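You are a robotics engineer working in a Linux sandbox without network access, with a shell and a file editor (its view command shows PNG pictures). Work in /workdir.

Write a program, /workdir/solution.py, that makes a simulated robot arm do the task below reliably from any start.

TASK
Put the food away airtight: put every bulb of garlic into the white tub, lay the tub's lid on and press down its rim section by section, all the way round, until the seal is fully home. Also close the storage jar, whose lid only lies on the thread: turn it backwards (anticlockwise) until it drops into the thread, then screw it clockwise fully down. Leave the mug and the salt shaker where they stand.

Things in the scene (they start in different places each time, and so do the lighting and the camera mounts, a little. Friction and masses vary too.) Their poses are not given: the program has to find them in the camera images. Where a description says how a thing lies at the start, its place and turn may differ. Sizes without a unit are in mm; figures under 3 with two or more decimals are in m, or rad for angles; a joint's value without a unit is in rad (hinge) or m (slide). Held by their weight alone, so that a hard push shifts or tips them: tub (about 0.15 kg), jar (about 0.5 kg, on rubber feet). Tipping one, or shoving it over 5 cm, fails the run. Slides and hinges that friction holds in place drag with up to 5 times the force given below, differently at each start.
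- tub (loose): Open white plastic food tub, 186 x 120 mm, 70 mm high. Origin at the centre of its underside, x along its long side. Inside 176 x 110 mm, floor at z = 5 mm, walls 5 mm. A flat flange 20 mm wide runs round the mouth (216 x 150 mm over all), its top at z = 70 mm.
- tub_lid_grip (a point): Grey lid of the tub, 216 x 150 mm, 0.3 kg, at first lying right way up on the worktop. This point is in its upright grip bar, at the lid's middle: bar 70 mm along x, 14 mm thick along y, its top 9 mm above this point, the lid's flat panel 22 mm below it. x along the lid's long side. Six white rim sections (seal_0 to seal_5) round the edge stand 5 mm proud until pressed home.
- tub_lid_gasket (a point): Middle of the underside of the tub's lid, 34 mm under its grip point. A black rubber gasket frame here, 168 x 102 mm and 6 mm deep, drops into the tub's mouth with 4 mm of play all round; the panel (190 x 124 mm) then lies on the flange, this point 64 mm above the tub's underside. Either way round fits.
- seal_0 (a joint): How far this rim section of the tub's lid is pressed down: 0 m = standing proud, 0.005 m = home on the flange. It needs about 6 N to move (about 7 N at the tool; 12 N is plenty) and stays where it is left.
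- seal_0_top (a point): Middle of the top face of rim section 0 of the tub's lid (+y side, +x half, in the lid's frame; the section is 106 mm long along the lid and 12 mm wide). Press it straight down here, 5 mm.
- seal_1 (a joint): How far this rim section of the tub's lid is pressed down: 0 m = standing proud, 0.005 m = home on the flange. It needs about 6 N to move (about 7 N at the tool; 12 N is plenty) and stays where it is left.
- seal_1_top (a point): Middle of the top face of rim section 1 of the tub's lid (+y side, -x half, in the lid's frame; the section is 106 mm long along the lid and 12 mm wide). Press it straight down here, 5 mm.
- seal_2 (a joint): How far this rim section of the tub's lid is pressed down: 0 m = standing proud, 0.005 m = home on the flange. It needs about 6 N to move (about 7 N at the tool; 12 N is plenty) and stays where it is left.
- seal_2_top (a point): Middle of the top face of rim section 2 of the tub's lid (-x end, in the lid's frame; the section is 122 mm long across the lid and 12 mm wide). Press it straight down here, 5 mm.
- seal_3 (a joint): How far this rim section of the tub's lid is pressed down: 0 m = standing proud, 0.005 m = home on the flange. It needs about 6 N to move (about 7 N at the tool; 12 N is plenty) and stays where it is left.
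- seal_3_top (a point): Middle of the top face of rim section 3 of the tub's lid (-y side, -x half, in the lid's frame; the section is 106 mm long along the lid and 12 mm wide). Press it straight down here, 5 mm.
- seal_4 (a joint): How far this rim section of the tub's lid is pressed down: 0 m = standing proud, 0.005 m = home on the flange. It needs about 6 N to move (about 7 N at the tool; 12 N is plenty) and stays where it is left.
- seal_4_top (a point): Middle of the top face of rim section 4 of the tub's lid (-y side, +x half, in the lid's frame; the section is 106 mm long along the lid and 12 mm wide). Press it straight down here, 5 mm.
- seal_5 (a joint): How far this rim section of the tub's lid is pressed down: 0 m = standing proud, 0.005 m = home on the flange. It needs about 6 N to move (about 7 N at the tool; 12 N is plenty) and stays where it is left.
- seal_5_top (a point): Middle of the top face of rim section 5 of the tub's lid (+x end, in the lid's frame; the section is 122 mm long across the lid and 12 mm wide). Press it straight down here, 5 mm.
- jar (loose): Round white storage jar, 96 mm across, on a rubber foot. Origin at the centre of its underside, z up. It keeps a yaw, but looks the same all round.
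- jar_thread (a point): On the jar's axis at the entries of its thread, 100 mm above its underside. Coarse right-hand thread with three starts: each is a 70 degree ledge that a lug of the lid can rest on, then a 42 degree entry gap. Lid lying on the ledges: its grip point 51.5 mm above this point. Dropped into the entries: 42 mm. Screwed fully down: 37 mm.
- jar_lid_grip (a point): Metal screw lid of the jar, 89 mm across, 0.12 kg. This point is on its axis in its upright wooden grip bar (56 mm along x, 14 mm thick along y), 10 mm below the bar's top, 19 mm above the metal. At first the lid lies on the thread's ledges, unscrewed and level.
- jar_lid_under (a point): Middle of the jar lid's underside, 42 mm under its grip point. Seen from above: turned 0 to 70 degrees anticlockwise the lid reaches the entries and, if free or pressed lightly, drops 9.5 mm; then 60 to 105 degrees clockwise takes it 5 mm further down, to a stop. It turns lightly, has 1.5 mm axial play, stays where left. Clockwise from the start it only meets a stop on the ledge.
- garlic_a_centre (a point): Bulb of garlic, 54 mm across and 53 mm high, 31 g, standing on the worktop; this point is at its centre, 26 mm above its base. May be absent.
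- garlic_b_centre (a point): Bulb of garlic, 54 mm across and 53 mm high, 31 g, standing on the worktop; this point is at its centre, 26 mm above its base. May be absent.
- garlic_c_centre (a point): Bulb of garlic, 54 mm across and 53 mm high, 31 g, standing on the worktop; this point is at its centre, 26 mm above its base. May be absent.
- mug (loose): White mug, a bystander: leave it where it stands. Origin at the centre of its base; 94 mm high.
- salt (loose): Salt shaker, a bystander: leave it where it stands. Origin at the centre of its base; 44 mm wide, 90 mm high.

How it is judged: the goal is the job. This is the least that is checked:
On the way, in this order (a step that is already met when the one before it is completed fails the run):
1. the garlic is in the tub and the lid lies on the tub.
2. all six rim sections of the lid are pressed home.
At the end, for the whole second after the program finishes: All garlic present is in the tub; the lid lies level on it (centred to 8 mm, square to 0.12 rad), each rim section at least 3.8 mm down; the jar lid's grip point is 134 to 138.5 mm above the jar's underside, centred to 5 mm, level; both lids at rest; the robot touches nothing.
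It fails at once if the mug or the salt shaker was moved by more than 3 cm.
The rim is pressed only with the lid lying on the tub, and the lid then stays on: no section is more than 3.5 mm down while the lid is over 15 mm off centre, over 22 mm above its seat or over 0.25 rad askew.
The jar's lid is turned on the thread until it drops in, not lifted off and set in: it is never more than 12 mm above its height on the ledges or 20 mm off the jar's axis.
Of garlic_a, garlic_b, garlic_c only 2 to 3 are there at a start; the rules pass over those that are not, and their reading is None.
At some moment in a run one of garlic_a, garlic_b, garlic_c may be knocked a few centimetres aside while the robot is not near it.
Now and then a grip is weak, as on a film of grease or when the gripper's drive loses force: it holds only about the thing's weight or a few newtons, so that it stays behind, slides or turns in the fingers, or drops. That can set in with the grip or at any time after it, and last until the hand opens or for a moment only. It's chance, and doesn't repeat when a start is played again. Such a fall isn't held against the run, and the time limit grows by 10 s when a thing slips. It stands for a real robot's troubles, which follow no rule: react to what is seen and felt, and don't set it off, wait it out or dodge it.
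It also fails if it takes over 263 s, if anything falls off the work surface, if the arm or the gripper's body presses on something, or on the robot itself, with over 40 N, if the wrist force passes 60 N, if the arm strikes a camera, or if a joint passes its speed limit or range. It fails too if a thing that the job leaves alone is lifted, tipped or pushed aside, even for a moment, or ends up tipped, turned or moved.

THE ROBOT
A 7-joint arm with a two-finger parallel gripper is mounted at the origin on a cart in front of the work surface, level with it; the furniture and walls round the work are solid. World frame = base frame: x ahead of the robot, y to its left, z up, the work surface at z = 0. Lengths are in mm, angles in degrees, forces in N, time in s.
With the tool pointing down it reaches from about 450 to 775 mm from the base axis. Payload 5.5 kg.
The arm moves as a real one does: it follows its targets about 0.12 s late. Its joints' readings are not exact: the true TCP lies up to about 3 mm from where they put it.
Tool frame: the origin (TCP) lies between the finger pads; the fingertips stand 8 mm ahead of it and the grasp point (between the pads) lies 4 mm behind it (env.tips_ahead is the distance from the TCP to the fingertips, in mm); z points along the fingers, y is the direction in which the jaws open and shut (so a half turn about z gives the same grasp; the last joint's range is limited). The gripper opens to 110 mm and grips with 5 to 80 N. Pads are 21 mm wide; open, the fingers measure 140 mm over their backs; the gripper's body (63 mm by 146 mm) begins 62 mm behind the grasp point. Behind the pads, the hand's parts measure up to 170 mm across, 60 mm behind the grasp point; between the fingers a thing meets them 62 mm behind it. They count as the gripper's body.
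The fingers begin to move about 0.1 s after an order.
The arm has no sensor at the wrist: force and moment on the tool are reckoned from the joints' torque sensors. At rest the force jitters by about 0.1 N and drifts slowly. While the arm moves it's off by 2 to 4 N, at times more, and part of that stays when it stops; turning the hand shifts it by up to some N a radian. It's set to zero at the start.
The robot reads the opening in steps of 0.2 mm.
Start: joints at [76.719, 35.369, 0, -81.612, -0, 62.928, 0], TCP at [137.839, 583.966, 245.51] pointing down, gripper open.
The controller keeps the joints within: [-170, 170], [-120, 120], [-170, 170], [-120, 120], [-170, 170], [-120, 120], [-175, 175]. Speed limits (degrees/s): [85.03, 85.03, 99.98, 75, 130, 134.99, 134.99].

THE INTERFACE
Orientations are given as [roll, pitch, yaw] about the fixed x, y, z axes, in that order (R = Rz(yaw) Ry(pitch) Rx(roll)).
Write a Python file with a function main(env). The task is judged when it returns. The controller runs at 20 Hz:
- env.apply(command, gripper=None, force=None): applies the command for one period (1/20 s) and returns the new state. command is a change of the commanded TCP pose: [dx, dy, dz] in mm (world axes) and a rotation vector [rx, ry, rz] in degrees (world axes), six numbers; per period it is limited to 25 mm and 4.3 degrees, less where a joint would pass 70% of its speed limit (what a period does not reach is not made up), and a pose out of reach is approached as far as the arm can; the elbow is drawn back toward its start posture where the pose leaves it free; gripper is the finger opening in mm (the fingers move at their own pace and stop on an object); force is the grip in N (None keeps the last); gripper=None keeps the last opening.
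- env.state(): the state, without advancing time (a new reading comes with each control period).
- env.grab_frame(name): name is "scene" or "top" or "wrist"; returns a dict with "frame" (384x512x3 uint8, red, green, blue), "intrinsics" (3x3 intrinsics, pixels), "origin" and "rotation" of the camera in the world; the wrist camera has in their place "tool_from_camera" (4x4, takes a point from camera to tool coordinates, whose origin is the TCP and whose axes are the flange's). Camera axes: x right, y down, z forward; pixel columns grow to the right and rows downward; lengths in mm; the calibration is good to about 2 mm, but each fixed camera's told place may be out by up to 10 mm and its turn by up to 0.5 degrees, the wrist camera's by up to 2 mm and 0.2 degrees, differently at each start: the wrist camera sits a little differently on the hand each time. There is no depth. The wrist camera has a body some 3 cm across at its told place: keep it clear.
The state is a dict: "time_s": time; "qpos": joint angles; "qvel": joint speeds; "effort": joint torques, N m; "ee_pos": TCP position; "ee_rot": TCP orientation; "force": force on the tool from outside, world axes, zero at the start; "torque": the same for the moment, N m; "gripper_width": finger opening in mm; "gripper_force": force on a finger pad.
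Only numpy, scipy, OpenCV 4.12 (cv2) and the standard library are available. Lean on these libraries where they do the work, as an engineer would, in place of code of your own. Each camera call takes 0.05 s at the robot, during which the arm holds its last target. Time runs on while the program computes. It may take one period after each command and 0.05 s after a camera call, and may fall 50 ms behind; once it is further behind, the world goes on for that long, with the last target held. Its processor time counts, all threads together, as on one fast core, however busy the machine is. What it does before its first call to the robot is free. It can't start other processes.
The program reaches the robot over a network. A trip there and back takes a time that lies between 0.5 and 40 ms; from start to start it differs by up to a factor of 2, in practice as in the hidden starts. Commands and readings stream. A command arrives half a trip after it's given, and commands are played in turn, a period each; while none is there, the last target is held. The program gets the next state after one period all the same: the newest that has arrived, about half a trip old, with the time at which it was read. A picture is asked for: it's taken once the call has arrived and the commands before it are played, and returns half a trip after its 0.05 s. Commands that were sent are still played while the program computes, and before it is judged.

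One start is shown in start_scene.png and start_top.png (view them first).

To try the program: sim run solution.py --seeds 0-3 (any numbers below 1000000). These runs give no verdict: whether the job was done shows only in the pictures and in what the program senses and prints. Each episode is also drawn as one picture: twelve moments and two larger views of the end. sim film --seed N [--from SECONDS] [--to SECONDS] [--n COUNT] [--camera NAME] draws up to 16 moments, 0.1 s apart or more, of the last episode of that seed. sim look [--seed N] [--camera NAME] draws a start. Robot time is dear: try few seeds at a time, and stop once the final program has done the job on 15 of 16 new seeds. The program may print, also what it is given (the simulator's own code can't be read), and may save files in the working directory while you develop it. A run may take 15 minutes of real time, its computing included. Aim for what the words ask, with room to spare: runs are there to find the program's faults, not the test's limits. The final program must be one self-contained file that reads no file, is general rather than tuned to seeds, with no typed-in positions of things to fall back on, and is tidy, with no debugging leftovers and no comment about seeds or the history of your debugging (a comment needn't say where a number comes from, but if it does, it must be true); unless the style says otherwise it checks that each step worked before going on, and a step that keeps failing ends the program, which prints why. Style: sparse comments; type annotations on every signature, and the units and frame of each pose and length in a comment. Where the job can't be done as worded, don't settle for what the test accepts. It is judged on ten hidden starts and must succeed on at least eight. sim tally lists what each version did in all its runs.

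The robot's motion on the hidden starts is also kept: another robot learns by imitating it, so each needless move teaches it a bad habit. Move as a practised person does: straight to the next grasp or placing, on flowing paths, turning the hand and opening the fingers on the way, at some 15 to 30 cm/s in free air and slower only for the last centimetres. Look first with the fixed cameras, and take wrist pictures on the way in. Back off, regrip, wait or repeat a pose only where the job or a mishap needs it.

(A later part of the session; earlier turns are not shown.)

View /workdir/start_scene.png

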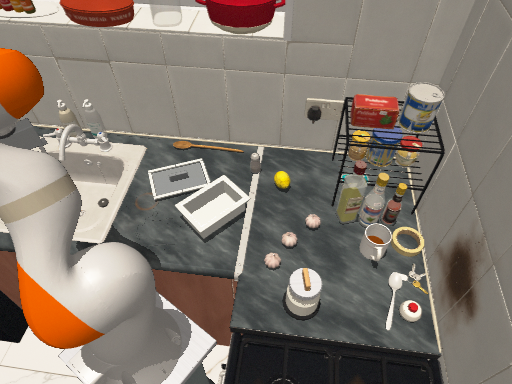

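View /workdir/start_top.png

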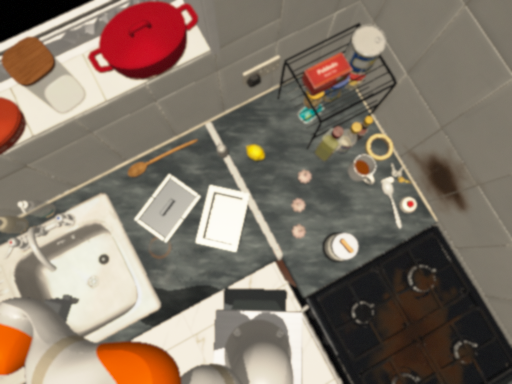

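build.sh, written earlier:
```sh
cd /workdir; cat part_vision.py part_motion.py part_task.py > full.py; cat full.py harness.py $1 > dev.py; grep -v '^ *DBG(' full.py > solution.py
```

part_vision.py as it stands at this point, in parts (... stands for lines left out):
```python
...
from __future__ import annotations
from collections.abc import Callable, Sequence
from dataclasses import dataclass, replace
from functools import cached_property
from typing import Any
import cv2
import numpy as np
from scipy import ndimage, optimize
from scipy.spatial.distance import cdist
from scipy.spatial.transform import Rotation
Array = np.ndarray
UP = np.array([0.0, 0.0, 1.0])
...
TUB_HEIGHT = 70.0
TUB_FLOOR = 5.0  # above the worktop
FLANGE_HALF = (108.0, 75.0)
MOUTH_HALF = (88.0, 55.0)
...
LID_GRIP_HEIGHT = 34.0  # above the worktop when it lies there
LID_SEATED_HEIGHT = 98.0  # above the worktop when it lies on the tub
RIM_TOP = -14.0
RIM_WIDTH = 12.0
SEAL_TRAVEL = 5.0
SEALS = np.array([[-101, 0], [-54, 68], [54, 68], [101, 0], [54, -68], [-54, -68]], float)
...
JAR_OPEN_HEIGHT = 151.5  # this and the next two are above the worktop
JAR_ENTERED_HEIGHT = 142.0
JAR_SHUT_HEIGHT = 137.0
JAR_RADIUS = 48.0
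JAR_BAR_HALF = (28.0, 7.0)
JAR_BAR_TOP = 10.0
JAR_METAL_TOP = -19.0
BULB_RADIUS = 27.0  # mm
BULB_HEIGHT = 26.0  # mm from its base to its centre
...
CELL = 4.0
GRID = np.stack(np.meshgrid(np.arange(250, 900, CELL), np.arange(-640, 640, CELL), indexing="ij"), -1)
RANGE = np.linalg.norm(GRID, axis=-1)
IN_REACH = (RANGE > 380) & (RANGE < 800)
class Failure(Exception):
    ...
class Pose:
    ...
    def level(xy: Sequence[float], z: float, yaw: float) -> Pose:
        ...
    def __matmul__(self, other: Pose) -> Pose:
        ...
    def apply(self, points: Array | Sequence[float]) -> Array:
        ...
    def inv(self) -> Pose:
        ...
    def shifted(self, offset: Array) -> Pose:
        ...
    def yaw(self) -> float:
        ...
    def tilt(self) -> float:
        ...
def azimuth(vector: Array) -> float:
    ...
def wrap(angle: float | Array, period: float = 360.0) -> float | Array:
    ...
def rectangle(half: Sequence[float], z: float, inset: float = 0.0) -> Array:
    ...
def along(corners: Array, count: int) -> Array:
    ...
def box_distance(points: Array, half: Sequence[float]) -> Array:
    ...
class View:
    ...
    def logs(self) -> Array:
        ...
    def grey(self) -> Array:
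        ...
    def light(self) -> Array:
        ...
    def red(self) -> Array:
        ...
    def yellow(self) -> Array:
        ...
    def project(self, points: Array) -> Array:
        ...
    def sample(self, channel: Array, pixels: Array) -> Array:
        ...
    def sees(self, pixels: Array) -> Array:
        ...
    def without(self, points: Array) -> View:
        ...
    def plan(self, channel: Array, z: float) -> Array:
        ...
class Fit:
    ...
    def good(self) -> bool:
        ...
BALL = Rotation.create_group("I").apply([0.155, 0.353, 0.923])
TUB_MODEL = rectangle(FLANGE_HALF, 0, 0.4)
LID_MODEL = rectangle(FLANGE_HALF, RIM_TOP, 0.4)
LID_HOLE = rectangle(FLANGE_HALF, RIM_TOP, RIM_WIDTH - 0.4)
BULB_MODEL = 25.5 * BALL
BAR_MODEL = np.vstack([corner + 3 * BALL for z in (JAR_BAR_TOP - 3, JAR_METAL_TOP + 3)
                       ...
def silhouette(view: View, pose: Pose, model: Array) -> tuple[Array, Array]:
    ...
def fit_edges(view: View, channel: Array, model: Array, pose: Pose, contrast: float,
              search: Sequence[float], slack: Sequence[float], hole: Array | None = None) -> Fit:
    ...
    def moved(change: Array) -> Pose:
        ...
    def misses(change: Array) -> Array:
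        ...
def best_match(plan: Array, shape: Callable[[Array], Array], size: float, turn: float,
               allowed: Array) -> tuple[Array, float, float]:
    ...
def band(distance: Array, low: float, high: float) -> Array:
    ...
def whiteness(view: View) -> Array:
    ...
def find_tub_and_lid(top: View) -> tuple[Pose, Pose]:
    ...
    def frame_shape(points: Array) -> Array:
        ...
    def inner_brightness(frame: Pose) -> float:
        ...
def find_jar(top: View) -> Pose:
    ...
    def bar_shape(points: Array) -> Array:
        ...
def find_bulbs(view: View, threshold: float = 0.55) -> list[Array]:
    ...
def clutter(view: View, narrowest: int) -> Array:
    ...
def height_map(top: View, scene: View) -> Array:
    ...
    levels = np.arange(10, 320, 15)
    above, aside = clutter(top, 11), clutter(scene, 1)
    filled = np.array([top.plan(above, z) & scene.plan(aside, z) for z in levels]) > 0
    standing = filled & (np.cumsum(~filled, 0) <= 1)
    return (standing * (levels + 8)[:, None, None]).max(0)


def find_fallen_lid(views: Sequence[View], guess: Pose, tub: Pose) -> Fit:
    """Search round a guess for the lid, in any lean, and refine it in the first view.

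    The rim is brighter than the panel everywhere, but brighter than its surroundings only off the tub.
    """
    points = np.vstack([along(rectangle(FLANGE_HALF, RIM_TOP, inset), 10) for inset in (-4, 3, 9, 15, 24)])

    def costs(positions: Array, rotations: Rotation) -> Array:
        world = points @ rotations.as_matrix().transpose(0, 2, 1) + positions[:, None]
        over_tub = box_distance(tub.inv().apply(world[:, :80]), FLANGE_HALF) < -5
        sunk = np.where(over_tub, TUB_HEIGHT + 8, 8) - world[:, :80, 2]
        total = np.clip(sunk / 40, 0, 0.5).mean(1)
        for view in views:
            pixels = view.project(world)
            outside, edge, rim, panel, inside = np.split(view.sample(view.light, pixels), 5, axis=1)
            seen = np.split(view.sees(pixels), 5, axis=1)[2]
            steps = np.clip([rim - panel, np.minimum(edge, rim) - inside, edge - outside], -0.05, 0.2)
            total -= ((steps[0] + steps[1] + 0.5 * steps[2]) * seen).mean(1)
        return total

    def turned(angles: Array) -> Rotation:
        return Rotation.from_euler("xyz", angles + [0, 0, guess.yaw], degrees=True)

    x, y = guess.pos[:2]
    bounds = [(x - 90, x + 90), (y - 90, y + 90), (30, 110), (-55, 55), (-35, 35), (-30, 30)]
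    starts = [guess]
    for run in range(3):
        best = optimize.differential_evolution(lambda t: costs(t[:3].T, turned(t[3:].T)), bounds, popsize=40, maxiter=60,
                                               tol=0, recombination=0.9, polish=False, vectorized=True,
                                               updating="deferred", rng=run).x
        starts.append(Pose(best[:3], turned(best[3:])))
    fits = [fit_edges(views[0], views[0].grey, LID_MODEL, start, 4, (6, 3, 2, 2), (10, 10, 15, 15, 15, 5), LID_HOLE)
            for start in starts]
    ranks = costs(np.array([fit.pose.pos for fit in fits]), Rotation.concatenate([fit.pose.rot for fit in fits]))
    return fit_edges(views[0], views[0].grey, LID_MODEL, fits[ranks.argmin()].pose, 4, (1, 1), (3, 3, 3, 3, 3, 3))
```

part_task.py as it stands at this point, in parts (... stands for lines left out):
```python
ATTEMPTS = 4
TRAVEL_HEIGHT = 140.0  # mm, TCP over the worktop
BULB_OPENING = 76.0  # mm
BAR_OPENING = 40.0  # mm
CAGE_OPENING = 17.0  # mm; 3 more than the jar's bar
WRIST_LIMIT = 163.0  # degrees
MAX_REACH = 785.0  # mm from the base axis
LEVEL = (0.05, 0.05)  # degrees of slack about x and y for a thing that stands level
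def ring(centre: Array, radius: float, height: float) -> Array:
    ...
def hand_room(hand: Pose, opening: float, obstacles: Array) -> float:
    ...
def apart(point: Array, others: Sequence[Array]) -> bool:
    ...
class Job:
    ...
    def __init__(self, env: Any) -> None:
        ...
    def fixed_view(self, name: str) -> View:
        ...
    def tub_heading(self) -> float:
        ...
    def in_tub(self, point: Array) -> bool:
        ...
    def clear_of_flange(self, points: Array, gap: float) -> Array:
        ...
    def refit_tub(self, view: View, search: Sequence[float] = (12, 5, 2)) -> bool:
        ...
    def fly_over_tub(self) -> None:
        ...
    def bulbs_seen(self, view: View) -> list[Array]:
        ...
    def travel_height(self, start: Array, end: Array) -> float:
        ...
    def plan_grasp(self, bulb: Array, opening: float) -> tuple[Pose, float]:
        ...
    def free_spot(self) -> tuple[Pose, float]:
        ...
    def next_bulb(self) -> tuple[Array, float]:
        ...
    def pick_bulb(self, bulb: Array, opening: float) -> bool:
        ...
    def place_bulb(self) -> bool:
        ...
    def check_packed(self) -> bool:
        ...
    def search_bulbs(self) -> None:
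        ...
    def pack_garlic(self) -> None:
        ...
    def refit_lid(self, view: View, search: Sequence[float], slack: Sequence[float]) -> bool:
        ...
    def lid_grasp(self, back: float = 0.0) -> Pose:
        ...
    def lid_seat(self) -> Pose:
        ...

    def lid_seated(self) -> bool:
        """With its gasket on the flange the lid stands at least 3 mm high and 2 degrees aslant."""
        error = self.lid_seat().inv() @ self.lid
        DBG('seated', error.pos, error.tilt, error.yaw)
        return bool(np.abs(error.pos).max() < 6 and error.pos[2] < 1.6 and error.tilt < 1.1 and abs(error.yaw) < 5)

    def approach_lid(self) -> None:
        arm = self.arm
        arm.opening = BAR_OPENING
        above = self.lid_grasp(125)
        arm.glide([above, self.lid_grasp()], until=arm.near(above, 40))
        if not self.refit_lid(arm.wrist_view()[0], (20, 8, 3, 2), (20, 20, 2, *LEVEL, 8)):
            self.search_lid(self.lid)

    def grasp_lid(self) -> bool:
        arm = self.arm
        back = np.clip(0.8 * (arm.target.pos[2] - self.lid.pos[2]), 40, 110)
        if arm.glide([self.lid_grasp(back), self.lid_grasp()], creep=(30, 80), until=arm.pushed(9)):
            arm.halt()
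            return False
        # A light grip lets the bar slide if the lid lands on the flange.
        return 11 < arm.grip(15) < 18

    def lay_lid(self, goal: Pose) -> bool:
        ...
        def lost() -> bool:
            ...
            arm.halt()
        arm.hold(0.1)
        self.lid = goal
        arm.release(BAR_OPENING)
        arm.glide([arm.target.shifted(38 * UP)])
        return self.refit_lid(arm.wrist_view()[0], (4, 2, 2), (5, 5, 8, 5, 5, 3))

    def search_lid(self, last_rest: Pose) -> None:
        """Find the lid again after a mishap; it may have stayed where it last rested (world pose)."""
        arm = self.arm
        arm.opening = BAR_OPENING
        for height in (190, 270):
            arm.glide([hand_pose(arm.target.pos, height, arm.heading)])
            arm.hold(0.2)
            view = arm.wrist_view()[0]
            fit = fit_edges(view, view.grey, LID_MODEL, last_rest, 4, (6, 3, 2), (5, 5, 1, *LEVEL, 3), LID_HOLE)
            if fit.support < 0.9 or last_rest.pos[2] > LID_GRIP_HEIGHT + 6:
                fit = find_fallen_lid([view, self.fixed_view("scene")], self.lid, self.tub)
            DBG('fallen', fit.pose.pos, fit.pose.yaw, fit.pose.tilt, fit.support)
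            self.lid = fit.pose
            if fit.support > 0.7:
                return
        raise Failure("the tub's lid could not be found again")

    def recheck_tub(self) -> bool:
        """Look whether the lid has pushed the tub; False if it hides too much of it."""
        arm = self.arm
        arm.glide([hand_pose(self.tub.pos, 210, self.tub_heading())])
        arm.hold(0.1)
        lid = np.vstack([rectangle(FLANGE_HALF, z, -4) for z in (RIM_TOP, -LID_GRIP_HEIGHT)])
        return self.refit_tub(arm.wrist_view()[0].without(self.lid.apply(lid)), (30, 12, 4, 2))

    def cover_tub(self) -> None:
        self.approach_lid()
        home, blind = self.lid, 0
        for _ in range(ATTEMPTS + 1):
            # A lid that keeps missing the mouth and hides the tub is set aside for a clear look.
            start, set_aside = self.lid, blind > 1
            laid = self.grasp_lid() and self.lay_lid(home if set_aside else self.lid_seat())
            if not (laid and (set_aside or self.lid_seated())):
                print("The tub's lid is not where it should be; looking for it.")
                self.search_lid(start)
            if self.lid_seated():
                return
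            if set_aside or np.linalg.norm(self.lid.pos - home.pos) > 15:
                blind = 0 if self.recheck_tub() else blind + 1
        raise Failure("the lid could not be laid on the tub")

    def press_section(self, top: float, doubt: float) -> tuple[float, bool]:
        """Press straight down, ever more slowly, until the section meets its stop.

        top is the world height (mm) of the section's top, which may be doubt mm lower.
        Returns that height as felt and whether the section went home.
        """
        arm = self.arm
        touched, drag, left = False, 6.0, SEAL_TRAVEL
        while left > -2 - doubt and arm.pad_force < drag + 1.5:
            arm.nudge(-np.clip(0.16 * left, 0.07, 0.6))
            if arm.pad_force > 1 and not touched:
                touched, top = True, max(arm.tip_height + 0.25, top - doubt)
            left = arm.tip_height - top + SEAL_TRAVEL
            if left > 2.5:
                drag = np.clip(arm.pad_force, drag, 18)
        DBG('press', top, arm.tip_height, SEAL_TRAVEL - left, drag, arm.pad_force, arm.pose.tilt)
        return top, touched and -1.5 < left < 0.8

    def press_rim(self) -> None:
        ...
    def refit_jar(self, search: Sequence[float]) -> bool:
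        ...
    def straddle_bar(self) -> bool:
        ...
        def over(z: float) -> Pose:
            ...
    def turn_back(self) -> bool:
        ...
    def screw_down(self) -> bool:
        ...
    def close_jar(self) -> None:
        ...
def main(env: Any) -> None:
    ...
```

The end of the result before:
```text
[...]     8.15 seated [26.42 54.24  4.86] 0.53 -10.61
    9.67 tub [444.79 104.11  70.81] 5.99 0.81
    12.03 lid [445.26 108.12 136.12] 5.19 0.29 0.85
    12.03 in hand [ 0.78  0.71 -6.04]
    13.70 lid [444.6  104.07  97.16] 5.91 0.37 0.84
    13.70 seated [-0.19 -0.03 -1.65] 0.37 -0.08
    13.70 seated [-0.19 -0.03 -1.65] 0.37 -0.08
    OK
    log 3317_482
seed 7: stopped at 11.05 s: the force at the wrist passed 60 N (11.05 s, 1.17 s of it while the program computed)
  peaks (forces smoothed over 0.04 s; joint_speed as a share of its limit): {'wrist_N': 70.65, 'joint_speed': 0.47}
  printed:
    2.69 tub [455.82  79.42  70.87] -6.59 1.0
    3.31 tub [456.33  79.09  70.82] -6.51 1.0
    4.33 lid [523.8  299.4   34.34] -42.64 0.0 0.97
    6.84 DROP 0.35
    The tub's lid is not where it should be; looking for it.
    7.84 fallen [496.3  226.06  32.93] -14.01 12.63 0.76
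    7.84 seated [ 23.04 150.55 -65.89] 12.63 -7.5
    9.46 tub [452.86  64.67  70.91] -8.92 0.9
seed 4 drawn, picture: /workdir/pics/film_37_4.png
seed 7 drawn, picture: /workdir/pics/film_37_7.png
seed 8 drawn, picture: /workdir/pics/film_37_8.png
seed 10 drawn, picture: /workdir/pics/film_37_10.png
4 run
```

```bash
cd /workdir; sim film --seed 7 --from 7.2 --to 11 --n 8 --camera wrist
```

View /workdir/pics/film_37_7.png

```text
picture: /workdir/pics/part_1_7.png
```

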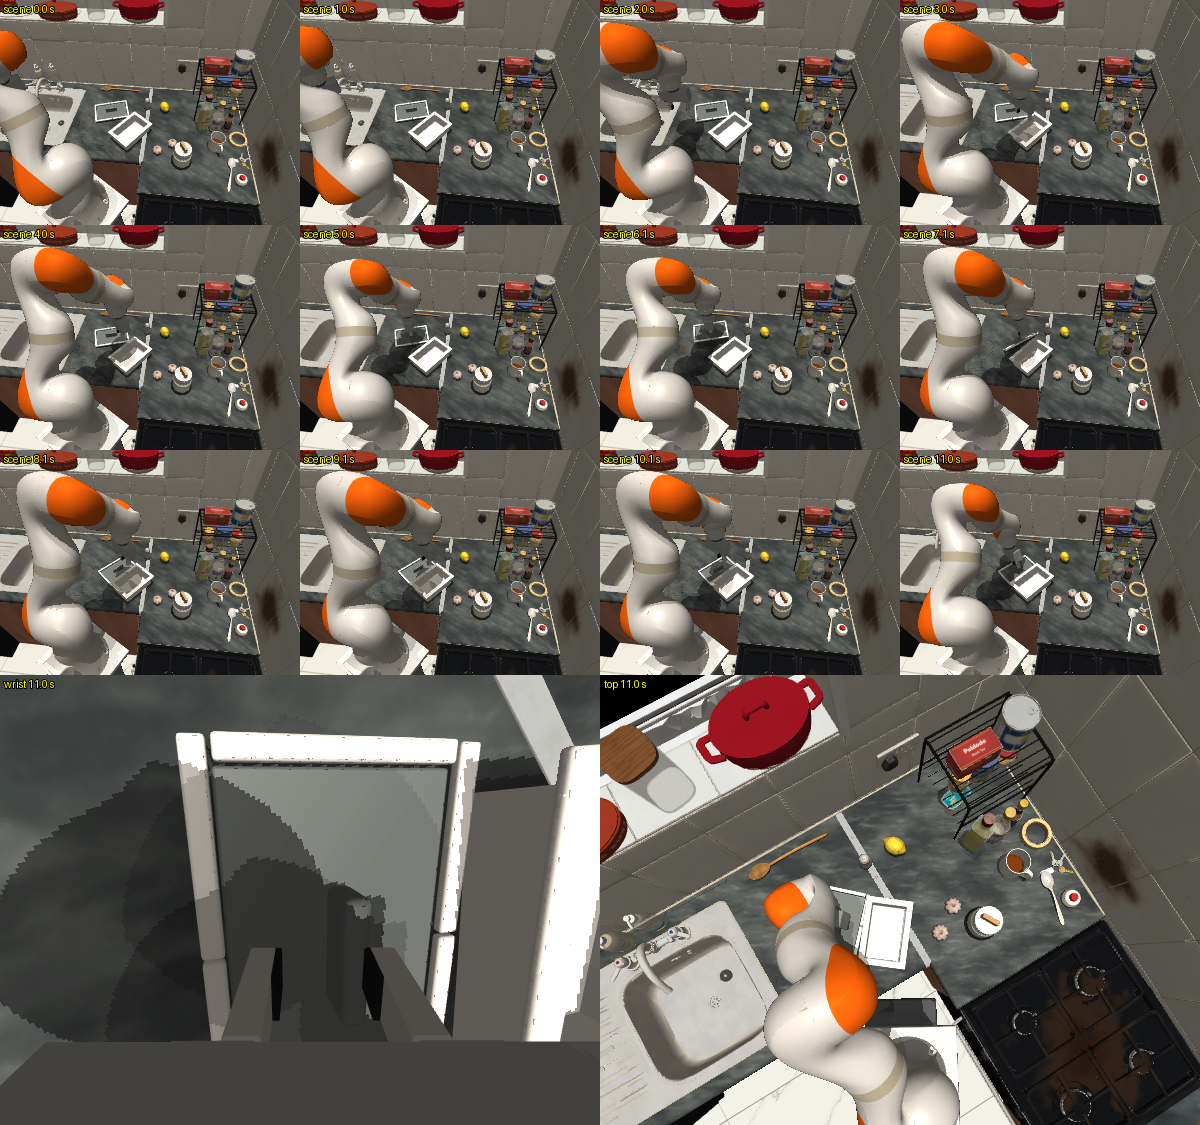

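```bash
cd /workdir; python3 - <<'E'
s=open('part_vision.py').read()
a=s.index("def find_fallen_lid")
s=s[:a]+'''def rim_costs(views: Sequence[View], tub: Pose, positions: Array, rotations: Rotation) -> Array:
    """How badly each world pose of the tub's lid explains the pictures.

    The rim is brighter than the panel everywhere, but brighter than its surroundings only off the tub.
    """
    points = np.vstack([along(rectangle(FLANGE_HALF, RIM_TOP, inset), 10) for inset in (-4, 3, 9, 15, 24)])
    world = points @ rotations.as_matrix().transpose(0, 2, 1) + positions[:, None]
    outline = world[:, :len(points) * 2 // 5]
    support = np.where(box_distance(tub.inv().apply(outline), FLANGE_HALF) < -5, TUB_HEIGHT, 0)
    costs = np.clip((support + 8 - outline[..., 2]) / 40, 0, 0.5).mean(1)
    for view in views:
        pixels = view.project(world)
        outside, edge, rim, panel, inside = np.split(view.sample(view.light, pixels), 5, axis=1)
        seen = np.split(view.sees(pixels), 5, axis=1)[2]
        steps = np.clip([rim - panel, np.minimum(edge, rim) - inside, edge - outside], -0.05, 0.2)
        costs -= ((steps[0] + steps[1] + 0.5 * steps[2]) * seen).mean(1)
    return costs


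def fit_fallen_lid(views: Sequence[View], tub: Pose, starts: Sequence[Pose]) -> Fit:
    """The best of several world poses of the lid, each refined freely in the first view."""
    view = views[0]
    poses = [fit_edges(view, view.grey, LID_MODEL, start, 4, (reach, 4, 2, 2), (10, 10, 15, 15, 15, 5), LID_HOLE).pose
             for start in starts for reach in (5, 15)]
    costs = rim_costs(views, tub, np.array([p.pos for p in poses]), Rotation.concatenate([p.rot for p in poses]))
    return fit_edges(view, view.grey, LID_MODEL, poses[costs.argmin()], 4, (1, 1), (3, 3, 3, 3, 3, 3))


def find_fallen_lid(views: Sequence[View], tub: Pose, guess: Pose) -> Fit:
    """Search round a guess at its world pose for the lid, in any lean."""
    def turned(angles: Array) -> Rotation:
        return Rotation.from_euler("xyz", angles + [0, 0, guess.yaw], degrees=True)

    def cost(trials: Array) -> Array:
        return rim_costs(views, tub, trials[:3].T, turned(trials[3:].T))

    x, y = guess.pos[:2]
    bounds = [(x - 90, x + 90), (y - 90, y + 90), (30, 110), (-55, 55), (-35, 35), (-30, 30)]
    found = [optimize.differential_evolution(cost, bounds, popsize=40, maxiter=60, tol=0, recombination=0.9, polish=False,
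                                             vectorized=True, updating="deferred", rng=run).x for run in range(3)]
    return fit_fallen_lid(views, tub, [guess] + [Pose(best[:3], turned(best[3:])) for best in found])
'''
open('part_vision.py','w').write(s)
s=open('part_task.py').read()
a=s.index("    def approach_lid"); b=s.index("    def grasp_lid")
s=s[:a]+'''    def approach_lid(self, fallen: bool) -> bool:
        """Head for the lid's bar and measure the lid on the way in."""
        arm = self.arm
        arm.opening = BAR_OPENING
        above = self.lid_grasp(125)
        arm.glide([above, self.lid_grasp()], bend=30 if fallen else 60, until=arm.near(above, 20 if fallen else 40))
        view = arm.wrist_view()[0]
        if not fallen:
            return self.refit_lid(view, (20, 8, 3, 2), (20, 20, 2, *LEVEL, 8))
        fit = fit_fallen_lid([view], self.tub, [self.lid, Pose.level(self.lid.pos, LID_GRIP_HEIGHT, self.lid.yaw)])
        DBG('confirm', fit.pose.pos, fit.pose.yaw, fit.pose.tilt, fit.support)
        self.lid = fit.pose
        return fit.support > 0.7 and self.lid.apply(LID_MODEL)[:, 2].min() > 8

'''+s[b:]
a=s.index("    def search_lid"); b=s.index("    def recheck_tub")
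s=s[:a]+'''    def search_lid(self, last_rest: Pose) -> None:
        """Find the lid again after a mishap; it may have stayed where it last rested (world pose)."""
        arm = self.arm
        arm.opening = BAR_OPENING
        if arm.target.pos[2] < TRAVEL_HEIGHT - 20:
            arm.hold(0.15)
        for height in (190, 270):
            arm.glide([arm.target @ Pose.level((0, 0), -35, 0), hand_pose(self.lid.pos, height, arm.heading)], bend=20)
            arm.hold(0.15)
            view = arm.wrist_view()[0]
            fit = fit_edges(view, view.grey, LID_MODEL, last_rest, 4, (6, 3, 2), (5, 5, 1, *LEVEL, 3), LID_HOLE)
            if fit.support < 0.9 or last_rest.pos[2] > LID_GRIP_HEIGHT + 6:
                fit = find_fallen_lid([view, self.fixed_view("scene")], self.tub, self.lid)
            DBG('fallen', fit.pose.pos, fit.pose.yaw, fit.pose.tilt, fit.support)
            if fit.good:
                self.lid = fit.pose
                return
        raise Failure("the tub's lid could not be found again")

'''+s[b:]
s=s.replace('''        if arm.target.pos[2] < TRAVEL_HEIGHT - 20:
            arm.hold(0.15)
''','')
a=s.index("    def cover_tub"); b=s.index("    def press_section")
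s=s[:a]+'''    def cover_tub(self) -> None:
        home, blind = None, 0
        for attempt in range(ATTEMPTS + 2):
            found = self.approach_lid(attempt > 0)
            start, home = self.lid, home or self.lid
            # A lid that keeps missing the mouth and hides the tub is set aside for a clear look.
            set_aside = blind > 1
            laid = found and self.grasp_lid() and self.lay_lid(home if set_aside else self.lid_seat())
            if not (laid and (set_aside or self.lid_seated())):
                print("The tub's lid is not where it should be; looking for it.")
                self.search_lid(start)
            if self.lid_seated():
                return
            if set_aside or np.linalg.norm(self.lid.pos - home.pos) > 15:
                blind = 0 if self.recheck_tub() else blind + 1
        raise Failure("the lid could not be laid on the tub")

'''+s[b:]
open('part_task.py','w').write(s)
E
cat > x_drop2.py <<'E'

_old=_main
def _main(env):
    k=int(env.e.grab_frame('top')['origin'][0]*10)
    if k!=3329: return _old(env)
    job=Job(env); job.fly_over_tub()
    job.arm.glide([hand_pose(job.tub.pos,160,job.tub_heading())]);job.arm.hold(.1);job.refit_tub(job.arm.wrist_view()[0])
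    job.tub=job.tub.shifted(np.array([7.,4,0]))
    job.cover_tub(); print('OK')
E
sh build.sh "x_drop.py x_drop2.py"; sim run dev.py --seeds 7,5,3 | grep -v "  bulb"
```

```text
seed 7: ran (17.37 s, 1.38 s of it while the program computed)
  peaks (forces smoothed over 0.04 s; joint_speed as a share of its limit): {'wrist_N': 5.31, 'joint_speed': 0.47}
  printed:
    2.81 tub [455.82  79.4   70.86] -6.59 1.0
    3.42 tub [456.33  79.13  70.79] -6.51 1.0
    4.44 lid [523.78 299.36  34.35] -42.64 0.0 0.97
    6.96 DROP 0.35
    The tub's lid is not where it should be; looking for it.
    8.31 fallen [495.49 216.29  34.1 ] -11.46 0.14 1.0
    8.31 seated [ 23.36 140.72 -64.69] 0.14 -4.95
    10.43 tub [452.92  64.73  70.92] -8.94 1.0
    11.25 confirm [495.24 215.87  33.96] -11.48 0.16 1.0
    14.12 lid [454.54  71.08 138.15] -8.93 0.02 0.83
    14.12 in hand [ 0.17  0.72 -5.68]
    15.83 lid [452.54  64.37  97.5 ] -8.96 0.34 0.88
    15.83 seated [-0.32 -0.41 -1.42] 0.34 -0.02
    15.83 seated [-0.32 -0.41 -1.42] 0.34 -0.02
    OK
    log 3545_534
seed 5: ran (34.53 s, 2.62 s of it while the program computed)
  peaks (forces smoothed over 0.04 s; joint_speed as a share of its limit): {'wrist_N': 27.4, 'joint_speed': 0.62}
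  printed:
    2.91 tub [598.89 116.06  70.01] -5.46 0.99
    3.58 tub [599.3  115.98  69.79] -5.4 1.0
    4.89 lid [422.69 334.87  32.5 ] -82.08 0.0 1.0
    8.45 lid [602.31 122.71 135.35] -6.76 0.12 0.9
    8.45 in hand [ 1.24 -0.38 -5.76]
    10.06 lid [605.36 118.97 102.15] -5.35 3.06 0.93
    10.06 seated [-0.85 -1.09  4.35] 3.06 0.04
    The tub's lid is not where it should be; looking for it.
    10.88 fallen [605.68 118.97 102.59] -5.35 2.92 0.98
    10.88 seated [-0.53 -1.06  4.8 ] 2.92 0.04
    12.71 tub [606.3  119.98  69.79] -5.4 0.0
    12.82 confirm [605.62 119.18 102.48] -5.34 2.69 0.97
    15.03 lid [605.95 119.56 138.92] -5.45 0.3 0.92
    15.03 in hand [ 0.26 -0.39 -5.92]
    16.68 lid [605.6  119.37 102.13] -5.43 2.74 0.93
    16.68 seated [-0.65 -0.67  4.34] 2.74 -0.04
    The tub's lid is not where it should be; looking for it.
    17.50 fallen [605.87 118.97 102.56] -5.39 2.89 0.97
    17.50 seated [-0.33 -1.04  4.77] 2.89 0.0
    19.21 tub [606.3  119.98  69.79] -5.4 0.0
    19.32 confirm [605.91 118.96 102.69] -5.45 3.02 0.96
    22.93 lid [422.15 335.05  73.07] -82.05 0.18 0.91
    22.93 in hand [ 0.36 -0.36 -5.68]
    24.64 lid [422.61 334.6   32.27] -82.07 0.26 0.93
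    24.64 seated [-203.06  196.39  -65.53] 0.26 -76.68
    26.41 tub [600.06 115.99  69.87] -5.44 0.94
    27.77 confirm [423.97 333.8   33.26] -81.79 0.56 1.0
    31.33 lid [596.39 118.34 134.02] -6.64 0.26 0.9
    31.33 in hand [ 1.22 -0.51 -5.12]
    32.99 lid [599.96 116.68  96.59] -5.47 0.66 0.9
    32.99 seated [-0.17  0.68 -1.28] 0.66 -0.03
    32.99 seated [-0.17  0.68 -1.28] 0.66 -0.03
    OK
    log 3329_437
seed 3: ran (30.29 s, 9.57 s of it while the program computed)
  peaks (forces smoothed over 0.04 s; joint_speed as a share of its limit): {'wrist_N': 8.15, 'joint_speed': 0.59}
  printed:
    2.99 tub [441.16  20.98  71.19] 1.54 0.96
    3.60 tub [442.02  19.58  71.07] 1.45 0.96
    4.72 lid [423.78 274.19  34.42] -49.55 0.0 0.97
    7.63 DROP 0.72
    7.98 lid [436.97  23.21 142.23] -0.97 4.43 0.51
    The tub's lid is not where it should be; looking for it.
    8.75 fallen [440.74  38.01 100.41] -2.62 3.19 0.69
    8.75 seated [-0.81 18.46  1.34] 3.19 -4.07
    10.71 tub [442.02  19.58  71.07] 1.45 0.0
    10.82 confirm [441.07  38.3   99.94] -2.49 3.23 0.68
    The tub's lid is not where it should be; looking for it.
    11.88 fallen [441.09  39.02  94.49] -2.81 4.26 0.56
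    11.88 seated [-0.44 19.46 -4.58] 4.26 -4.26
    13.60 tub [442.02  19.58  71.07] 1.45 0.0
    13.71 confirm [440.46  36.79  95.66] -2.83 8.39 0.6
    The tub's lid is not where it should be; looking for it.
    14.78 fallen [441.11  38.86  94.56] -2.81 4.62 0.55
    17.27 fallen [441.64  38.31  98.31] -2.44 4.49 0.66
    17.27 seated [ 0.1  18.74 -0.76] 4.49 -3.89
    19.59 tub [442.02  19.58  71.07] 1.45 0.0
    19.71 confirm [440.77  37.86 100.37] -2.64 3.58 0.66
    The tub's lid is not where it should be; looking for it.
    20.77 fallen [440.92  38.84  94.49] -2.89 4.72 0.58
    20.77 seated [-0.62 19.29 -4.58] 4.72 -4.34
    22.52 tub [442.02  19.58  71.07] 1.45 0.0
    22.63 confirm [440.81  37.    95.74] -2.68 7.89 0.6
    The tub's lid is not where it should be; looking for it.
    23.70 fallen [440.66  38.78  94.41] -2.99 4.94 0.58
    23.70 seated [-0.87 19.23 -4.66] 4.94 -4.43
    25.68 tub [442.02  19.58  71.07] 1.45 0.0
    25.79 confirm [440.72  37.91 100.02] -2.67 3.65 0.69
    The tub's lid is not where it should be; looking for it.
    26.86 fallen [441.    38.97  94.31] -2.9 4.53 0.57
    26.86 seated [-0.52 19.42 -4.76] 4.53 -4.35
    28.75 tub [442.02  19.58  71.07] 1.45 0.0
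    Traceback (most recent call last):
      File "/workdir/dev.py", line 1158, in main
        try: _main(_E)
             ~~~~~^^^^
      File "/workdir/dev.py", line 1182, in _main
        if k!=3329: return _old(env)
                           ~~~~^^^^^
      File "/workdir/dev.py", line 1177, in _main
        job.cover_tub(); print('OK')
        ~~~~~~~~~~~~~^^
      File "/workdir/dev.py", line 990, in cover_tub
        raise Failure("the lid could not be laid on the tub")
    program.Failure: the lid could not be laid on the tub
    
    log 3588_370
seed 3 drawn, picture: /workdir/pics/film_40_3.png
seed 5 drawn, picture: /workdir/pics/film_40_5.png
seed 7 drawn, picture: /workdir/pics/film_40_7.png
3 run
```

```bash
cd /workdir; cat part_vision.py
```

```bash
cd /workdir; cat part_motion.py; cat harness.py; cat x_drop.py; cat t5.py; cat t12.py; cat build.sh
```

```bash
cd /workdir; cat part_task.py
```

```text
"""Put the garlic into the tub, seal the tub's lid and screw the jar shut.

Lengths are in mm, angles in degrees, forces in N and times in s. Poses are in the world
(robot base) frame unless a comment names another frame. The hand's heading is the azimuth of
its camera side when it points down; the jaws move square to it.
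"""
from __future__ import annotations

from collections.abc import Callable, Sequence
from dataclasses import dataclass, replace
from functools import cached_property
from typing import Any

import cv2
import numpy as np
from scipy import ndimage, optimize
from scipy.spatial.distance import cdist
from scipy.spatial.transform import Rotation

Array = np.ndarray
UP = np.array([0.0, 0.0, 1.0])

# Tub, mm in its own frame: origin at the centre of the flange's top, x along the long side.
TUB_HEIGHT = 70.0
TUB_FLOOR = 5.0  # above the worktop
FLANGE_HALF = (108.0, 75.0)
MOUTH_HALF = (88.0, 55.0)

# Tub lid, mm in its own frame: origin at the grip point, x along the bar.
LID_GRIP_HEIGHT = 34.0  # above the worktop when it lies there
LID_SEATED_HEIGHT = 98.0  # above the worktop when it lies on the tub
RIM_TOP = -14.0
RIM_WIDTH = 12.0
SEAL_TRAVEL = 5.0
SEALS = np.array([[-101, 0], [-54, 68], [54, 68], [101, 0], [54, -68], [-54, -68]], float)

# Jar lid, mm in its own frame: origin at the grip point, x along the bar.
JAR_OPEN_HEIGHT = 151.5  # this and the next two are above the worktop
JAR_ENTERED_HEIGHT = 142.0
JAR_SHUT_HEIGHT = 137.0
JAR_RADIUS = 48.0
JAR_BAR_HALF = (28.0, 7.0)
JAR_BAR_TOP = 10.0
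JAR_METAL_TOP = -19.0

BULB_RADIUS = 27.0  # mm
BULB_HEIGHT = 26.0  # mm from its base to its centre

# Plan views are world-frame grids (mm) over the part of the worktop in front of the robot.
CELL = 4.0
GRID = np.stack(np.meshgrid(np.arange(250, 900, CELL), np.arange(-640, 640, CELL), indexing="ij"), -1)
RANGE = np.linalg.norm(GRID, axis=-1)
IN_REACH = (RANGE > 380) & (RANGE < 800)


class Failure(Exception):
    """A step of the job could not be done."""


@dataclass(frozen=True)
class Pose:
    """Position (mm) and orientation of a frame in its parent, the world unless noted."""

    pos: Array
    rot: Rotation

    @staticmethod
    def level(xy: Sequence[float], z: float, yaw: float) -> Pose:
        return Pose(np.array([xy[0], xy[1], z], float), Rotation.from_euler("z", yaw, degrees=True))

    def __matmul__(self, other: Pose) -> Pose:
        return Pose(self.apply(other.pos), self.rot * other.rot)

    def apply(self, points: Array | Sequence[float]) -> Array:
        return np.asarray(points, float) @ self.rot.as_matrix().T + self.pos

    def inv(self) -> Pose:
        return Pose(-self.rot.inv().apply(self.pos), self.rot.inv())

    def shifted(self, offset: Array) -> Pose:
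        return Pose(self.pos + offset, self.rot)

    @property
    def yaw(self) -> float:
        return azimuth(self.rot.as_matrix()[:, 0])

    @property
    def tilt(self) -> float:
        return float(np.degrees(np.arccos(min(1.0, abs(self.rot.as_matrix()[2, 2])))))


def azimuth(vector: Array) -> float:
    return float(np.degrees(np.arctan2(vector[1], vector[0])))


def wrap(angle: float | Array, period: float = 360.0) -> float | Array:
    return (angle + period / 2) % period - period / 2


def rectangle(half: Sequence[float], z: float, inset: float = 0.0) -> Array:
    """Corners (mm, object frame) of a level rectangle, in order round it."""
    x, y = half[0] - inset, half[1] - inset
    return np.array([[x, y, z], [-x, y, z], [-x, -y, z], [x, -y, z]])


def along(corners: Array, count: int) -> Array:
    """Evenly spread points, count per side, on a closed polygon."""
    share = ((np.arange(count) + 0.5) / count)[None, :, None]
    sides = np.roll(corners, -1, 0) - corners
    return (corners[:, None] + share * sides[:, None]).reshape(-1, corners.shape[1])


def box_distance(points: Array, half: Sequence[float]) -> Array:
    """Signed distance (mm) of planar points from a rectangle centred on their origin."""
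    excess = np.abs(points[..., :2]) - half
    return np.linalg.norm(np.maximum(excess, 0), axis=-1) + np.minimum(excess.max(-1), 0)


# ---------------------------------------------------------------- vision


@dataclass
class View:
    """A picture with its camera's intrinsics (pixels) and world pose."""

    image: Array
    intrinsics: Array
    camera: Pose
    clear: Array  # 1 where the robot's hand does not hide the scene, else 0

    @cached_property
    def logs(self) -> Array:
        return cv2.log(cv2.GaussianBlur(self.image.astype(np.float32), (0, 0), 0.7) + 6)

    @cached_property
    def grey(self) -> Array:
        return cv2.GaussianBlur(cv2.cvtColor(self.image, cv2.COLOR_RGB2GRAY).astype(np.float32), (0, 0), 0.7)

    @cached_property
    def light(self) -> Array:
        return cv2.log(self.grey + 6)

    @cached_property
    def red(self) -> Array:
        return self.logs[..., 0] - self.logs[..., 1]

    @cached_property
    def yellow(self) -> Array:
        return self.logs[..., 1] - self.logs[..., 2]

    def project(self, points: Array) -> Array:
        rays = (points - self.camera.pos) @ (self.intrinsics @ self.camera.rot.as_matrix().T).T
        return rays[..., :2] / np.maximum(rays[..., 2:], 1.0)

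    def sample(self, channel: Array, pixels: Array) -> Array:
        return cv2.remap(channel, pixels.astype(np.float32), None, cv2.INTER_LINEAR)

    def sees(self, pixels: Array) -> Array:
        return self.sample(self.clear, pixels) > 0.99

    def without(self, points: Array) -> View:
        """The view with a convex body, given by world points (mm), masked out."""
        hidden = np.zeros(self.clear.shape, np.uint8)
        cv2.fillConvexPoly(hidden, cv2.convexHull(self.project(points).astype(np.int32)), 1)
        return replace(self, clear=self.clear * (1 - hidden))

    def plan(self, channel: Array, z: float) -> Array:
        """The channel resampled on GRID at height z (mm, world)."""
        plane = np.column_stack([[0, CELL, 0], [CELL, 0, 0], np.append(GRID[0, 0], z) - self.camera.pos])
        homography = self.intrinsics @ self.camera.rot.as_matrix().T @ plane
        return cv2.warpPerspective(channel, homography, RANGE.shape[::-1],
                                   flags=cv2.INTER_LINEAR | cv2.WARP_INVERSE_MAP)


@dataclass(frozen=True)
class Fit:
    """A fitted pose and the share of the visible outline that agrees with it."""

    pose: Pose
    support: float

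    @property
    def good(self) -> bool:
        return self.support > 0.55


# Convex point sets, mm in each thing's own frame.
BALL = Rotation.create_group("I").apply([0.155, 0.353, 0.923])
TUB_MODEL = rectangle(FLANGE_HALF, 0, 0.4)
LID_MODEL = rectangle(FLANGE_HALF, RIM_TOP, 0.4)
LID_HOLE = rectangle(FLANGE_HALF, RIM_TOP, RIM_WIDTH - 0.4)
BULB_MODEL = 25.5 * BALL
BAR_MODEL = np.vstack([corner + 3 * BALL for z in (JAR_BAR_TOP - 3, JAR_METAL_TOP + 3)
                       for corner in rectangle(JAR_BAR_HALF, z, 3)])


def silhouette(view: View, pose: Pose, model: Array) -> tuple[Array, Array]:
    """Points (mm, object frame) spread round a model's silhouette and their outward image normals."""
    pixels = view.project(pose.apply(model))
    first = cv2.convexHull(pixels.astype(np.float32), returnPoints=False)[:, 0]
    second = np.roll(first, -1)
    sides = pixels[second] - pixels[first]
    lengths = np.linalg.norm(sides, axis=1)
    ends = np.cumsum(lengths)
    stations = (np.arange(120) + 0.5) * ends[-1] / 120
    i = np.searchsorted(ends, stations)
    back = ((ends[i] - stations) / lengths[i])[:, None]
    return back * model[first[i]] + (1 - back) * model[second[i]], sides[i, ::-1] * [1, -1] / lengths[i, None]


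def fit_edges(view: View, channel: Array, model: Array, pose: Pose, contrast: float,
              search: Sequence[float], slack: Sequence[float], hole: Array | None = None) -> Fit:
    """Refine a pose by pulling the model's silhouette onto edges where the channel falls outward.

    search holds each pass's range (mm, at the object). slack is how far the pose may plausibly
    be off: shifts (mm) along and turns (degrees) about the object's x, y and z. hole is a
    second outline, at which the channel falls inward.
    """
    start, stiffness, step = pose, np.diag(np.asarray(slack, float) ** -2), np.zeros(6)
    scale = view.intrinsics[0, 0] / np.linalg.norm(pose.pos - view.camera.pos)

    def moved(change: Array) -> Pose:
        return start @ Pose(change[:3], Rotation.from_rotvec(change[3:], degrees=True))

    def misses(change: Array) -> Array:
        return ((view.project(moved(change).apply(points)) - edges) * normals).sum(1)[found]

    for reach in search:
        points, normals = silhouette(view, pose, model)
        if hole is not None:
            inner, outward = silhouette(view, pose, hole)
            points, normals = np.vstack([points, inner]), np.vstack([normals, -outward])
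        span = int(max(reach * scale, 2)) + 2
        offsets = np.arange(-span, span + 1)
        pixels = view.project(pose.apply(points))
        lines = pixels[:, None] + offsets[None, :, None] * normals[:, None]
        seen = view.sees(lines)
        fall = -np.gradient(view.sample(channel, lines), axis=1) * ndimage.minimum_filter1d(seen, 3, axis=1)
        best = (fall * np.exp(-0.5 * (offsets / span) ** 2))[:, 1:-1].argmax(1) + 1
        before, peak, after = (fall[np.arange(len(best)), best + k] for k in (-1, 0, 1))
        offset = offsets[best] + np.clip(0.5 * (after - before) / np.maximum(2 * peak - before - after, 1e-6), -1, 1)
        edges = pixels + offset[:, None] * normals
        found = seen[:, span] & (peak > contrast)
        if found.sum() < 30:
            return Fit(start, 0.0)

        jacobian = optimize.approx_fprime(step, misses, 1e-3)
        base = misses(step) - jacobian @ step
        for tolerance in np.geomspace(span / 2, max(span / 8, 0.7), 6):
            weighted = jacobian.T / (1 + ((base + jacobian @ step) / tolerance) ** 2) ** 2
            step = -np.linalg.solve(weighted @ jacobian + stiffness, weighted @ base)
        pose = moved(step)
    return Fit(pose, float((np.abs(misses(step)) < 1.5).sum() / seen[:, span].sum()))


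def best_match(plan: Array, shape: Callable[[Array], Array], size: float, turn: float,
               allowed: Array) -> tuple[Array, float, float]:
    """World xy (mm), yaw and score of a template, given as weights over object-frame points."""
    ticks = np.arange(-(size // CELL), size // CELL + 1) * CELL
    points = np.stack(np.meshgrid(ticks, ticks, [0.0], indexing="ij"), -1)[:, :, 0]
    matches = []
    for yaw in np.arange(-90, 90, turn):
        kernel = shape(Pose.level((0, 0), 0, -yaw).apply(points)).astype(np.float32)
        _, score, _, (column, row) = cv2.minMaxLoc(cv2.filter2D(plan, -1, kernel), allowed.astype(np.uint8))
        matches.append((GRID[row, column], float(yaw), score))
    return max(matches, key=lambda match: match[2])


def band(distance: Array, low: float, high: float) -> Array:
    """Averaging weights over the cells whose signed distance (mm) lies between two bounds."""
    inside = (distance >= low) & (distance < high)
    return inside / inside.sum()


def whiteness(view: View) -> Array:
    """0 for the worktop's brightness, 1 for that of the white things on it."""
    dark, bright = np.percentile(view.plan(view.grey, 0)[IN_REACH], (40, 97))
    return np.clip((view.grey - dark) / (bright - dark), 0, 1).astype(np.float32)


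def find_tub_and_lid(top: View) -> tuple[Pose, Pose]:
    """Both are white frames of one size; the tub is white further in than the lid's rim."""
    def frame_shape(points: Array) -> Array:
        d = box_distance(points, FLANGE_HALF)
        return band(d, -11, -1) - band(d, 4, 14)

    def inner_brightness(frame: Pose) -> float:
        pixels = top.project(frame.apply(along(rectangle(FLANGE_HALF, 0, 18), 20)))
        return float(np.percentile(top.sample(top.grey, pixels[None]), 85))

    height = TUB_HEIGHT / 2
    plan, allowed, frames = top.plan(whiteness(top), height), IN_REACH, []
    for _ in range(2):
        xy, yaw, score = best_match(plan, frame_shape, 144, 6, allowed)
        if score < 0.4:
            raise Failure("the tub and its lid were not both seen from above")
        frames.append(Pose.level(xy, height, yaw))
        allowed = allowed & (np.linalg.norm(GRID - xy, axis=-1) > 140)
    lid, tub = sorted(frames, key=inner_brightness)
    return Pose.level(tub.pos, TUB_HEIGHT, tub.yaw), Pose.level(lid.pos, LID_GRIP_HEIGHT, lid.yaw)


def find_jar(top: View) -> Pose:
    """The jar's lid shows as a wooden bar on a bright, colourless disc."""
    def bar_shape(points: Array) -> Array:
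        d = box_distance(points, JAR_BAR_HALF)
        return band(d, -10, 0) - band(d, 6, 14)

    height = JAR_OPEN_HEIGHT + JAR_BAR_TOP - 5
    disc = cv2.getStructuringElement(cv2.MORPH_ELLIPSE, (19, 19)).astype(np.float32)
    bright = cv2.filter2D(top.plan(whiteness(top), height), -1, disc / disc.sum())
    wood = np.minimum(top.plan(top.yellow, height), 0.4)
    xy, yaw, score = best_match(wood, bar_shape, 48, 10, IN_REACH & (bright > 0.55))
    if score < 0.08:
        raise Failure("the jar was not seen from above")
    return Pose.level(xy, JAR_OPEN_HEIGHT, yaw)


def find_bulbs(view: View, threshold: float = 0.55) -> list[Array]:
    """Rough world centres (mm) of the round pink things on the worktop, the clearest first."""
    red, yellow, grey = (view.plan(channel, BULB_HEIGHT) for channel in (view.red, view.yellow, view.grey))
    seen = IN_REACH & (grey > 0)
    tint = red - np.median(red[seen])
    pink = np.clip((tint - 0.07) / 0.08, 0, 1) * (tint < 0.4) * (yellow - np.median(yellow[seen]) < 0.2)
    ticks = np.arange(-12, 13) * CELL
    radius = np.hypot(*np.meshgrid(ticks, ticks))
    kernel = band(radius, 0, BULB_RADIUS - 3) - band(radius, BULB_RADIUS + 7, BULB_RADIUS + 19)
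    score = cv2.filter2D((pink * (grey > 40)).astype(np.float32), -1, kernel.astype(np.float32))
    bulbs = []
    while (score * seen).max() > threshold:
        xy = GRID.reshape(-1, 2)[(score * seen).argmax()]
        bulbs.append(np.append(xy, BULB_HEIGHT))
        seen &= np.hypot(GRID[..., 0] - xy[0], GRID[..., 1] - xy[1]) > 40
    return bulbs


def clutter(view: View, narrowest: int) -> Array:
    """Image mask of thin black wires and of bright or coloured patches at least narrowest pixels wide."""
    grey, red, yellow = (np.median(view.plan(c, 0)[IN_REACH]) for c in (view.grey, view.red, view.yellow))
    solid = (view.grey > 1.3 * grey) | (np.abs(view.red - red) > 0.07) | (np.abs(view.yellow - yellow) > 0.15)
    solid = cv2.morphologyEx(solid.astype(np.uint8), cv2.MORPH_CLOSE, np.ones((3, 3), np.uint8))
    solid = cv2.morphologyEx(solid, cv2.MORPH_OPEN, cv2.getStructuringElement(cv2.MORPH_ELLIPSE, (narrowest, narrowest)))
    wire = cv2.morphologyEx(view.grey, cv2.MORPH_BLACKHAT, np.ones((5, 5), np.uint8)) > 0.2 * grey
    wire = cv2.dilate((wire & (view.grey < 0.75 * grey)).astype(np.uint8), np.ones((3, 3), np.uint8))
    return cv2.dilate(solid | wire, np.ones((3, 3), np.uint8))


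def height_map(top: View, scene: View) -> Array:
    """Upper bound (mm) on the height of what stands on each GRID cell: the views' visual hull."""
    levels = np.arange(10, 320, 15)
    above, aside = clutter(top, 11), clutter(scene, 1)
    filled = np.array([top.plan(above, z) & scene.plan(aside, z) for z in levels]) > 0
    standing = filled & (np.cumsum(~filled, 0) <= 1)
    return (standing * (levels + 8)[:, None, None]).max(0)


def rim_costs(views: Sequence[View], tub: Pose, positions: Array, rotations: Rotation) -> Array:
    """How badly each world pose of the tub's lid explains the pictures.

    The rim is brighter than the panel everywhere, but brighter than its surroundings only off the tub.
    """
    points = np.vstack([along(rectangle(FLANGE_HALF, RIM_TOP, inset), 10) for inset in (-4, 3, 9, 15, 24)])
    world = points @ rotations.as_matrix().transpose(0, 2, 1) + positions[:, None]
    outline = world[:, :len(points) * 2 // 5]
    support = np.where(box_distance(tub.inv().apply(outline), FLANGE_HALF) < -5, TUB_HEIGHT, 0)
    costs = np.clip((support + 8 - outline[..., 2]) / 40, 0, 0.5).mean(1)
    for view in views:
        pixels = view.project(world)
        outside, edge, rim, panel, inside = np.split(view.sample(view.light, pixels), 5, axis=1)
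        seen = np.split(view.sees(pixels), 5, axis=1)[2]
        steps = np.clip([rim - panel, np.minimum(edge, rim) - inside, edge - outside], -0.05, 0.2)
        costs -= ((steps[0] + steps[1] + 0.5 * steps[2]) * seen).mean(1)
    return costs


def fit_fallen_lid(views: Sequence[View], tub: Pose, starts: Sequence[Pose]) -> Fit:
    """The best of several world poses of the lid, each refined freely in the first view."""
    view = views[0]
    poses = [fit_edges(view, view.grey, LID_MODEL, start, 4, (reach, 4, 2, 2), (10, 10, 15, 15, 15, 5), LID_HOLE).pose
             for start in starts for reach in (5, 15)]
    costs = rim_costs(views, tub, np.array([p.pos for p in poses]), Rotation.concatenate([p.rot for p in poses]))
    return fit_edges(view, view.grey, LID_MODEL, poses[costs.argmin()], 4, (1, 1), (3, 3, 3, 3, 3, 3))


def find_fallen_lid(views: Sequence[View], tub: Pose, guess: Pose) -> Fit:
    """Search round a guess at its world pose for the lid, in any lean."""
    def turned(angles: Array) -> Rotation:
        return Rotation.from_euler("xyz", angles + [0, 0, guess.yaw], degrees=True)

    def cost(trials: Array) -> Array:
        return rim_costs(views, tub, trials[:3].T, turned(trials[3:].T))

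    x, y = guess.pos[:2]
    bounds = [(x - 90, x + 90), (y - 90, y + 90), (30, 110), (-55, 55), (-35, 35), (-30, 30)]
    found = [optimize.differential_evolution(cost, bounds, popsize=40, maxiter=60, tol=0, recombination=0.9, polish=False,
                                             vectorized=True, updating="deferred", rng=run).x for run in range(3)]
    return fit_fallen_lid(views, tub, [guess] + [Pose(best[:3], turned(best[3:])) for best in found])
```

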